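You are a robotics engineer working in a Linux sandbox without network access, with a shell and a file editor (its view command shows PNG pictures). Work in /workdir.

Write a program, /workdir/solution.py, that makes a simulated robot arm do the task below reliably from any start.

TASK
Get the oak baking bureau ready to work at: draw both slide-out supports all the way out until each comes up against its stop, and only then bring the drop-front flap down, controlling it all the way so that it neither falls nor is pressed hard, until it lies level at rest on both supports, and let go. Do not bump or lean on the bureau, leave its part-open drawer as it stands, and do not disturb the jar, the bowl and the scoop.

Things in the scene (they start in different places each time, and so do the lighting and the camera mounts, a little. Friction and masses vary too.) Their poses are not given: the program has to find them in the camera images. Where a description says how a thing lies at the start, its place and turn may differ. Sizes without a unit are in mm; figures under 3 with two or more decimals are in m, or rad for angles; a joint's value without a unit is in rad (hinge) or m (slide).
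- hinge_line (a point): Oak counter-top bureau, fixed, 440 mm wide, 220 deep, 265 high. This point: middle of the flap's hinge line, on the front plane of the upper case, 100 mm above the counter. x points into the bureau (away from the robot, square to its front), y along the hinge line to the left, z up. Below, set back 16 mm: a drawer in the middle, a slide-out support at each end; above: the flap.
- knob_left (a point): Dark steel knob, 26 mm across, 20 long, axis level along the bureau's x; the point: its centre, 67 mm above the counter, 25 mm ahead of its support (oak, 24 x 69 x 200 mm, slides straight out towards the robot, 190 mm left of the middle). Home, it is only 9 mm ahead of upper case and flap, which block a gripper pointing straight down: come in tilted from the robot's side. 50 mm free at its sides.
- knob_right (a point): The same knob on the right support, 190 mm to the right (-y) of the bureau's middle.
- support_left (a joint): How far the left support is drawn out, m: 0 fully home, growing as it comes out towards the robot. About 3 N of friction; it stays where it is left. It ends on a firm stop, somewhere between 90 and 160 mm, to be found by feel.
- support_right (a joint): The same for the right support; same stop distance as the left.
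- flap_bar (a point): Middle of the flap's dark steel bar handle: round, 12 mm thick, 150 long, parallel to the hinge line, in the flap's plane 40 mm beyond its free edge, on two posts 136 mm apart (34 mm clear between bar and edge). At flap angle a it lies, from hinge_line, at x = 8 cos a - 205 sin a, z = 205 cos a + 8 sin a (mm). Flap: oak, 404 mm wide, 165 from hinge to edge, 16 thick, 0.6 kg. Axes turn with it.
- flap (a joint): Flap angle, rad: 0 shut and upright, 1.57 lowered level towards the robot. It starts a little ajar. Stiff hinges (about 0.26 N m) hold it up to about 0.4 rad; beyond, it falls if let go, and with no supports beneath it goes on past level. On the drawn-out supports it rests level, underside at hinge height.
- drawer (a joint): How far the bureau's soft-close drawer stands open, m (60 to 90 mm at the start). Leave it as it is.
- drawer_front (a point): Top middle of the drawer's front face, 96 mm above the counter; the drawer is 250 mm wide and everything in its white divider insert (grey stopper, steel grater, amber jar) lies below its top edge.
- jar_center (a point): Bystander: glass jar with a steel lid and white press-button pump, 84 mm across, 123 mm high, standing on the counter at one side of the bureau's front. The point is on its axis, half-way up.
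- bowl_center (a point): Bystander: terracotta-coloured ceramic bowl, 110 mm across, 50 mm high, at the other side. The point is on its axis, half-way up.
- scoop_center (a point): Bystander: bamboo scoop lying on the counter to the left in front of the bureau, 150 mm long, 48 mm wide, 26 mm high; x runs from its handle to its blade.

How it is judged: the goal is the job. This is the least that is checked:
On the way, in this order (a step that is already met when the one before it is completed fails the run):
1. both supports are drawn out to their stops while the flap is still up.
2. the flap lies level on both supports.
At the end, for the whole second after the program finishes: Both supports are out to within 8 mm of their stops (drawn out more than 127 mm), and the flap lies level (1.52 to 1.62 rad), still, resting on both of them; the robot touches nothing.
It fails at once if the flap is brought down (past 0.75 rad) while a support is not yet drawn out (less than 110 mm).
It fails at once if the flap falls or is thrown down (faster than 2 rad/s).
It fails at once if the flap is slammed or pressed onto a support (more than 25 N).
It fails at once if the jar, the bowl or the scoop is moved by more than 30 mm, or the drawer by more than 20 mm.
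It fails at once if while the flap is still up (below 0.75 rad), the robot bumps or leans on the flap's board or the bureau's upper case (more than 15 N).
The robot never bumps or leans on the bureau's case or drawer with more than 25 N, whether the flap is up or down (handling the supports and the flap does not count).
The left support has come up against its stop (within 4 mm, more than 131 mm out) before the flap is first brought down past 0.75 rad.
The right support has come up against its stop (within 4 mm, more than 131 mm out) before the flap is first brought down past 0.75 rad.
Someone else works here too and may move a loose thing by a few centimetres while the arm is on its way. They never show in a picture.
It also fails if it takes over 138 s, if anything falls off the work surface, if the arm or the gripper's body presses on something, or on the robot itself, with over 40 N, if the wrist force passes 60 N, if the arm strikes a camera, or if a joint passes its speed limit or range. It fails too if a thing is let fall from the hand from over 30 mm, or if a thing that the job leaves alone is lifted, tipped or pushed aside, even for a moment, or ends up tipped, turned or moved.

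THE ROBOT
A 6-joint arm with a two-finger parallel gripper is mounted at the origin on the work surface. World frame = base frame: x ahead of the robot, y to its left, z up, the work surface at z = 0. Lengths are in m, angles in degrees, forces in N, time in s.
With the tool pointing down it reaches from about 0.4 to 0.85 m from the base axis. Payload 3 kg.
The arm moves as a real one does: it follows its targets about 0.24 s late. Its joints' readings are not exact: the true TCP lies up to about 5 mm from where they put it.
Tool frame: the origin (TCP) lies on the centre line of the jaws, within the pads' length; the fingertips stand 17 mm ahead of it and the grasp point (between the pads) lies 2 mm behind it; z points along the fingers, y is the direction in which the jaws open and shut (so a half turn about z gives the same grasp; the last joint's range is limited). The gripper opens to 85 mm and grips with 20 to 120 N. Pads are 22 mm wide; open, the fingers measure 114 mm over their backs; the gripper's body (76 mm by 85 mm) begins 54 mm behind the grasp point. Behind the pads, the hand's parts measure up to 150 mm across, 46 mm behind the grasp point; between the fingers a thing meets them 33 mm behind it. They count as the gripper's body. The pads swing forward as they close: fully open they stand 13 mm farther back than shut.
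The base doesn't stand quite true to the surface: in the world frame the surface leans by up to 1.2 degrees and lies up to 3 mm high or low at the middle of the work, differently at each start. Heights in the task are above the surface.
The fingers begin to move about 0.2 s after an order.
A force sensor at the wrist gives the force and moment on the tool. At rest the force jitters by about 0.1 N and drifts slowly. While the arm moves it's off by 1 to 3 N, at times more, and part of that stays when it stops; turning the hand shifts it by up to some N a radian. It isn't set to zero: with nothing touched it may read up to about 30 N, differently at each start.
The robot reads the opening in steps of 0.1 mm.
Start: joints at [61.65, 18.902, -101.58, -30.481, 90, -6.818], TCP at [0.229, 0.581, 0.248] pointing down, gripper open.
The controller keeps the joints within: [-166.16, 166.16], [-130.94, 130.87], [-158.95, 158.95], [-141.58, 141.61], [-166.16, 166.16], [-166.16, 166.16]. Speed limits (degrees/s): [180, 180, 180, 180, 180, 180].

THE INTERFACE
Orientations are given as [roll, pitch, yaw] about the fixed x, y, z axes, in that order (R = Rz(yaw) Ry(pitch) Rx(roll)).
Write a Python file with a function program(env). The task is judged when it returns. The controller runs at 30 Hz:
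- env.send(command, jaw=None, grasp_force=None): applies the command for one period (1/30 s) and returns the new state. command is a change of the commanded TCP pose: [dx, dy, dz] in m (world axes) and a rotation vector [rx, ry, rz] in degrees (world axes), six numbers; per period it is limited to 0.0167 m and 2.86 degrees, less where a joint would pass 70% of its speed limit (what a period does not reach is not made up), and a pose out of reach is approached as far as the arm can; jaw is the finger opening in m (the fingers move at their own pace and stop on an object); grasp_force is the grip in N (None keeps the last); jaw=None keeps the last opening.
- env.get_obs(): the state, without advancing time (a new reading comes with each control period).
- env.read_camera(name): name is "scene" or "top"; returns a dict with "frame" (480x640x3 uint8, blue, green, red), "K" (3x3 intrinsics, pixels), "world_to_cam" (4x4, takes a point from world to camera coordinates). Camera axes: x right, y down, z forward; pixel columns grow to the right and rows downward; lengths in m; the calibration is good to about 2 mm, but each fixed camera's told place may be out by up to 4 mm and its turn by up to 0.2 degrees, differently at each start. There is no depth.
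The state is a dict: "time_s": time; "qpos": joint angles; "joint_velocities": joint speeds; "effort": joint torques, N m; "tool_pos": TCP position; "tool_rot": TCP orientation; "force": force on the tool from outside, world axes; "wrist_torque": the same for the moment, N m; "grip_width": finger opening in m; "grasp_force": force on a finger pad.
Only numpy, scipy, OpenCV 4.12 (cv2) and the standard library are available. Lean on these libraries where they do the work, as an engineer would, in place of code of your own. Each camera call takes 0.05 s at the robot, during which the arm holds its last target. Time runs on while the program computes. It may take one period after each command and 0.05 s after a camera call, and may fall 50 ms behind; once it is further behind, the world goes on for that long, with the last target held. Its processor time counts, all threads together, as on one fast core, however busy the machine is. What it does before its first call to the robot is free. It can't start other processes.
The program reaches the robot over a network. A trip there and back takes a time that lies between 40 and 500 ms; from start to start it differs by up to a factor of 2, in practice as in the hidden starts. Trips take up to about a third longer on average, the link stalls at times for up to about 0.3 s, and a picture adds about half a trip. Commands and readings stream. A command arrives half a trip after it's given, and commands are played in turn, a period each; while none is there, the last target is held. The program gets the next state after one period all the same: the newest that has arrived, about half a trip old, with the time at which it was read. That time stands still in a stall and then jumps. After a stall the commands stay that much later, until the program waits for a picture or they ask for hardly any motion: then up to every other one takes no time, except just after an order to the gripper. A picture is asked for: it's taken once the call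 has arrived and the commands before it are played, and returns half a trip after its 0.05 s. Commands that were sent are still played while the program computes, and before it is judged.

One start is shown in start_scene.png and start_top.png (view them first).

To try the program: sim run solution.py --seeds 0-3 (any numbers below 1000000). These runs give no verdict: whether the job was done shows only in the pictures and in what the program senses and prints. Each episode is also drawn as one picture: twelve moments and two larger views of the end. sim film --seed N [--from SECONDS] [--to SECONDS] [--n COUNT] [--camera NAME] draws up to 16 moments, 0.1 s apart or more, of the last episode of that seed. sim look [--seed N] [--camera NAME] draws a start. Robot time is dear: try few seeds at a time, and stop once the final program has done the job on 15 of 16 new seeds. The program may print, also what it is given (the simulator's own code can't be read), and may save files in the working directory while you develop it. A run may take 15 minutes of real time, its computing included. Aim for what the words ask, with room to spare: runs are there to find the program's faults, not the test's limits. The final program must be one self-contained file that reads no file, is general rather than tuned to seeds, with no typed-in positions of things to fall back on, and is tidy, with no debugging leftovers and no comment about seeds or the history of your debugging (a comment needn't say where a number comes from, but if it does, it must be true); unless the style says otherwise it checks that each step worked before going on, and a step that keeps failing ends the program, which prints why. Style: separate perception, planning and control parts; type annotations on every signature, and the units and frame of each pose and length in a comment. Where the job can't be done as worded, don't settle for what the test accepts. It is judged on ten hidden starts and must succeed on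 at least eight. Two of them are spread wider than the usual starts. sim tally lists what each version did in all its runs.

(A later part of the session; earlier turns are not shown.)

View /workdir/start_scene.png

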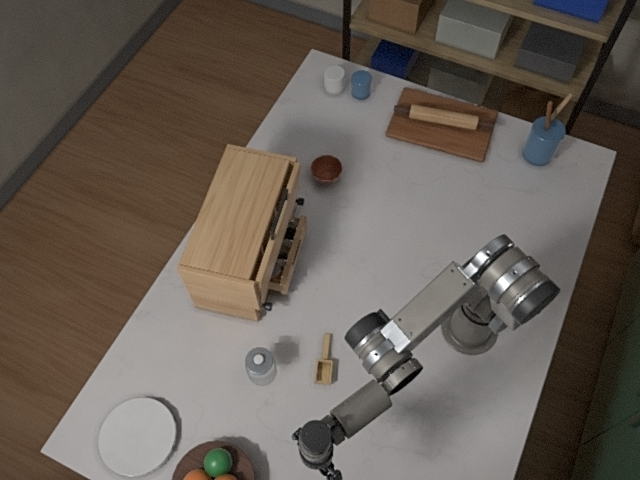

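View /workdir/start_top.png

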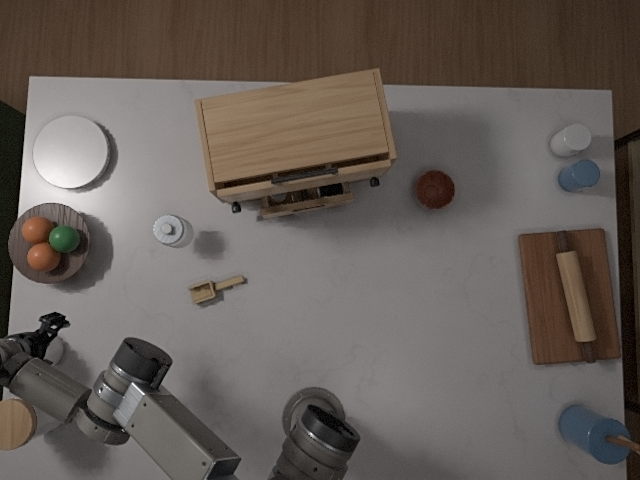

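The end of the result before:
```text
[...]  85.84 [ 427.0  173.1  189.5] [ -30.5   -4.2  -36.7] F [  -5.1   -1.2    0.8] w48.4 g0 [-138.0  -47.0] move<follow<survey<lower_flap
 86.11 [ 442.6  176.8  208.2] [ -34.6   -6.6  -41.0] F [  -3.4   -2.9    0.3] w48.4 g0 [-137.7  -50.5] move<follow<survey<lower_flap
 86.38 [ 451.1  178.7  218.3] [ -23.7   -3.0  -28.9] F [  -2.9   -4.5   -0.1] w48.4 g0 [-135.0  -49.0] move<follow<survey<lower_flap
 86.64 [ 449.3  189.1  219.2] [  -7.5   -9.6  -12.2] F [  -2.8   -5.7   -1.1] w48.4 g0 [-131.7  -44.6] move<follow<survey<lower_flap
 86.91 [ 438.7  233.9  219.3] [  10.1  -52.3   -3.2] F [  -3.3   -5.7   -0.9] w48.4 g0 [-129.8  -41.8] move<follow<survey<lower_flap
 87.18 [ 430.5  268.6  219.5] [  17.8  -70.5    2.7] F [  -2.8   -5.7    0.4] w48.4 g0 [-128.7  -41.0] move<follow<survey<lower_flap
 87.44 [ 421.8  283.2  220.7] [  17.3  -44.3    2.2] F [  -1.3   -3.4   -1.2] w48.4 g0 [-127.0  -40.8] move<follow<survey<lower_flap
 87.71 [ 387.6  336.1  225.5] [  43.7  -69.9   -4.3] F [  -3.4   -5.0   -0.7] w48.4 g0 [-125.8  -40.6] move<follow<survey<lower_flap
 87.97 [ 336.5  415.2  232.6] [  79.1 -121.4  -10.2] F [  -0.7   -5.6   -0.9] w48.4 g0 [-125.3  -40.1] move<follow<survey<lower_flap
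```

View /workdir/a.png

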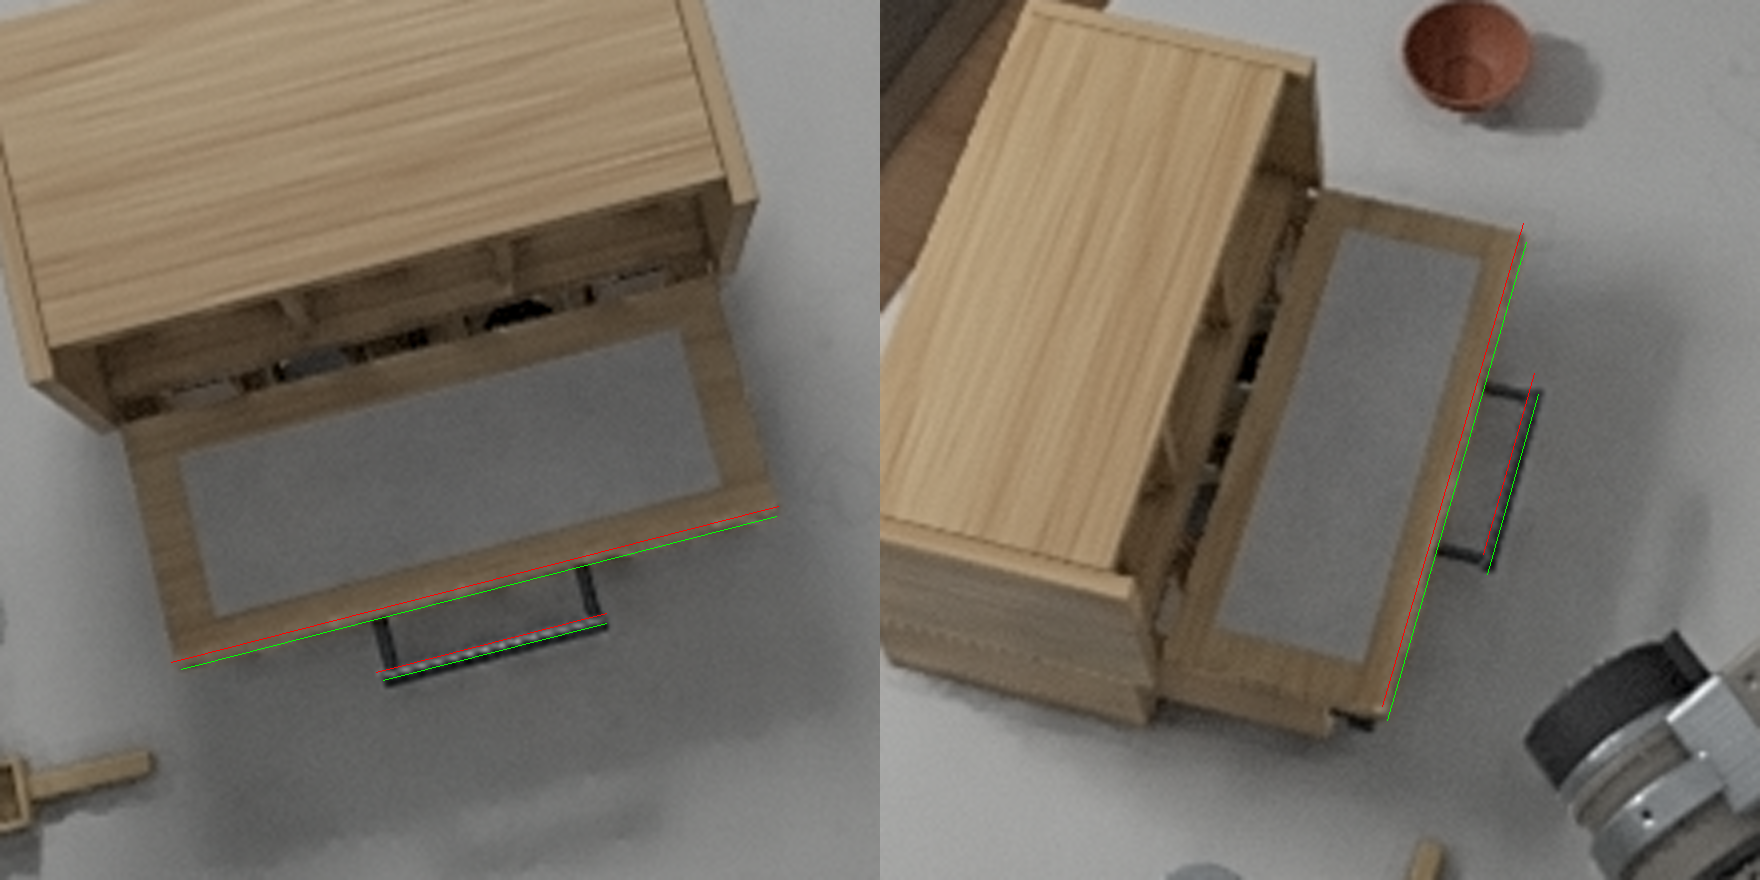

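```bash
cd /workdir; cat > cr.py <<'E'
import pickle,glob,sys,numpy as np
for k in sys.argv[1:]:
    o0,log,pics=pickle.load(open(sorted(glob.glob('data/run_*'))[int(k)],'rb'))
    L=[(o['time_s'],o['grasp_force'],n,o['force'],o['tool_pos'][2]) for c,j,o,n in log if n.startswith(('lower<','set_down'))]
    print('t0 %.1f'%L[0][0],' '.join(('%.1f'%g)+('s' if n[0]=='s' else '') for t,g,n,f,z in L[::4]), 'maxF %.1f'%max(np.linalg.norm(l[3]-L[0][3]) for l in L))
E
python3 cr.py -1; sim film --seed 1 --from 72 --to 85 --n 12 --camera scene
```

```text
t0 72.0 20.2 0.0 0.0 0.0 0.0 0.0 0.0 0.7 0.5 0.5 0.5 0.5 0.6 0.5 0.5 0.5 0.5 0.5 0.5 0.4 0.4 0.4 0.4 0.3 0.3 0.2 0.2 0.2 0.1 0.1 0.1 0.1 0.0 0.0 0.0 0.0 0.0 0.1 0.1 0.1 0.2 0.2 0.2 0.2 0.4 0.4 0.4 0.4 0.5 0.4 0.4 0.4 0.4 0.4 0.2 0.4 0.2 0.3 0.4 0.3 0.3 0.3 0.3 0.3 0.3 0.3 0.3 0.3 0.3 0.4s 0.4s 0.4s 0.4s 0.8s 1.3s 1.4s 1.5s 1.5s 1.6s 1.6s 1.7s 1.7s 1.8s 1.9s 1.9s 2.0s 0.6s 0.0s 0.0s 0.0s 0.0s 0.0s 0.0s maxF 7.5
picture: /workdir/pics/part_1_1.png
```

View /workdir/pics/part_1_1.png

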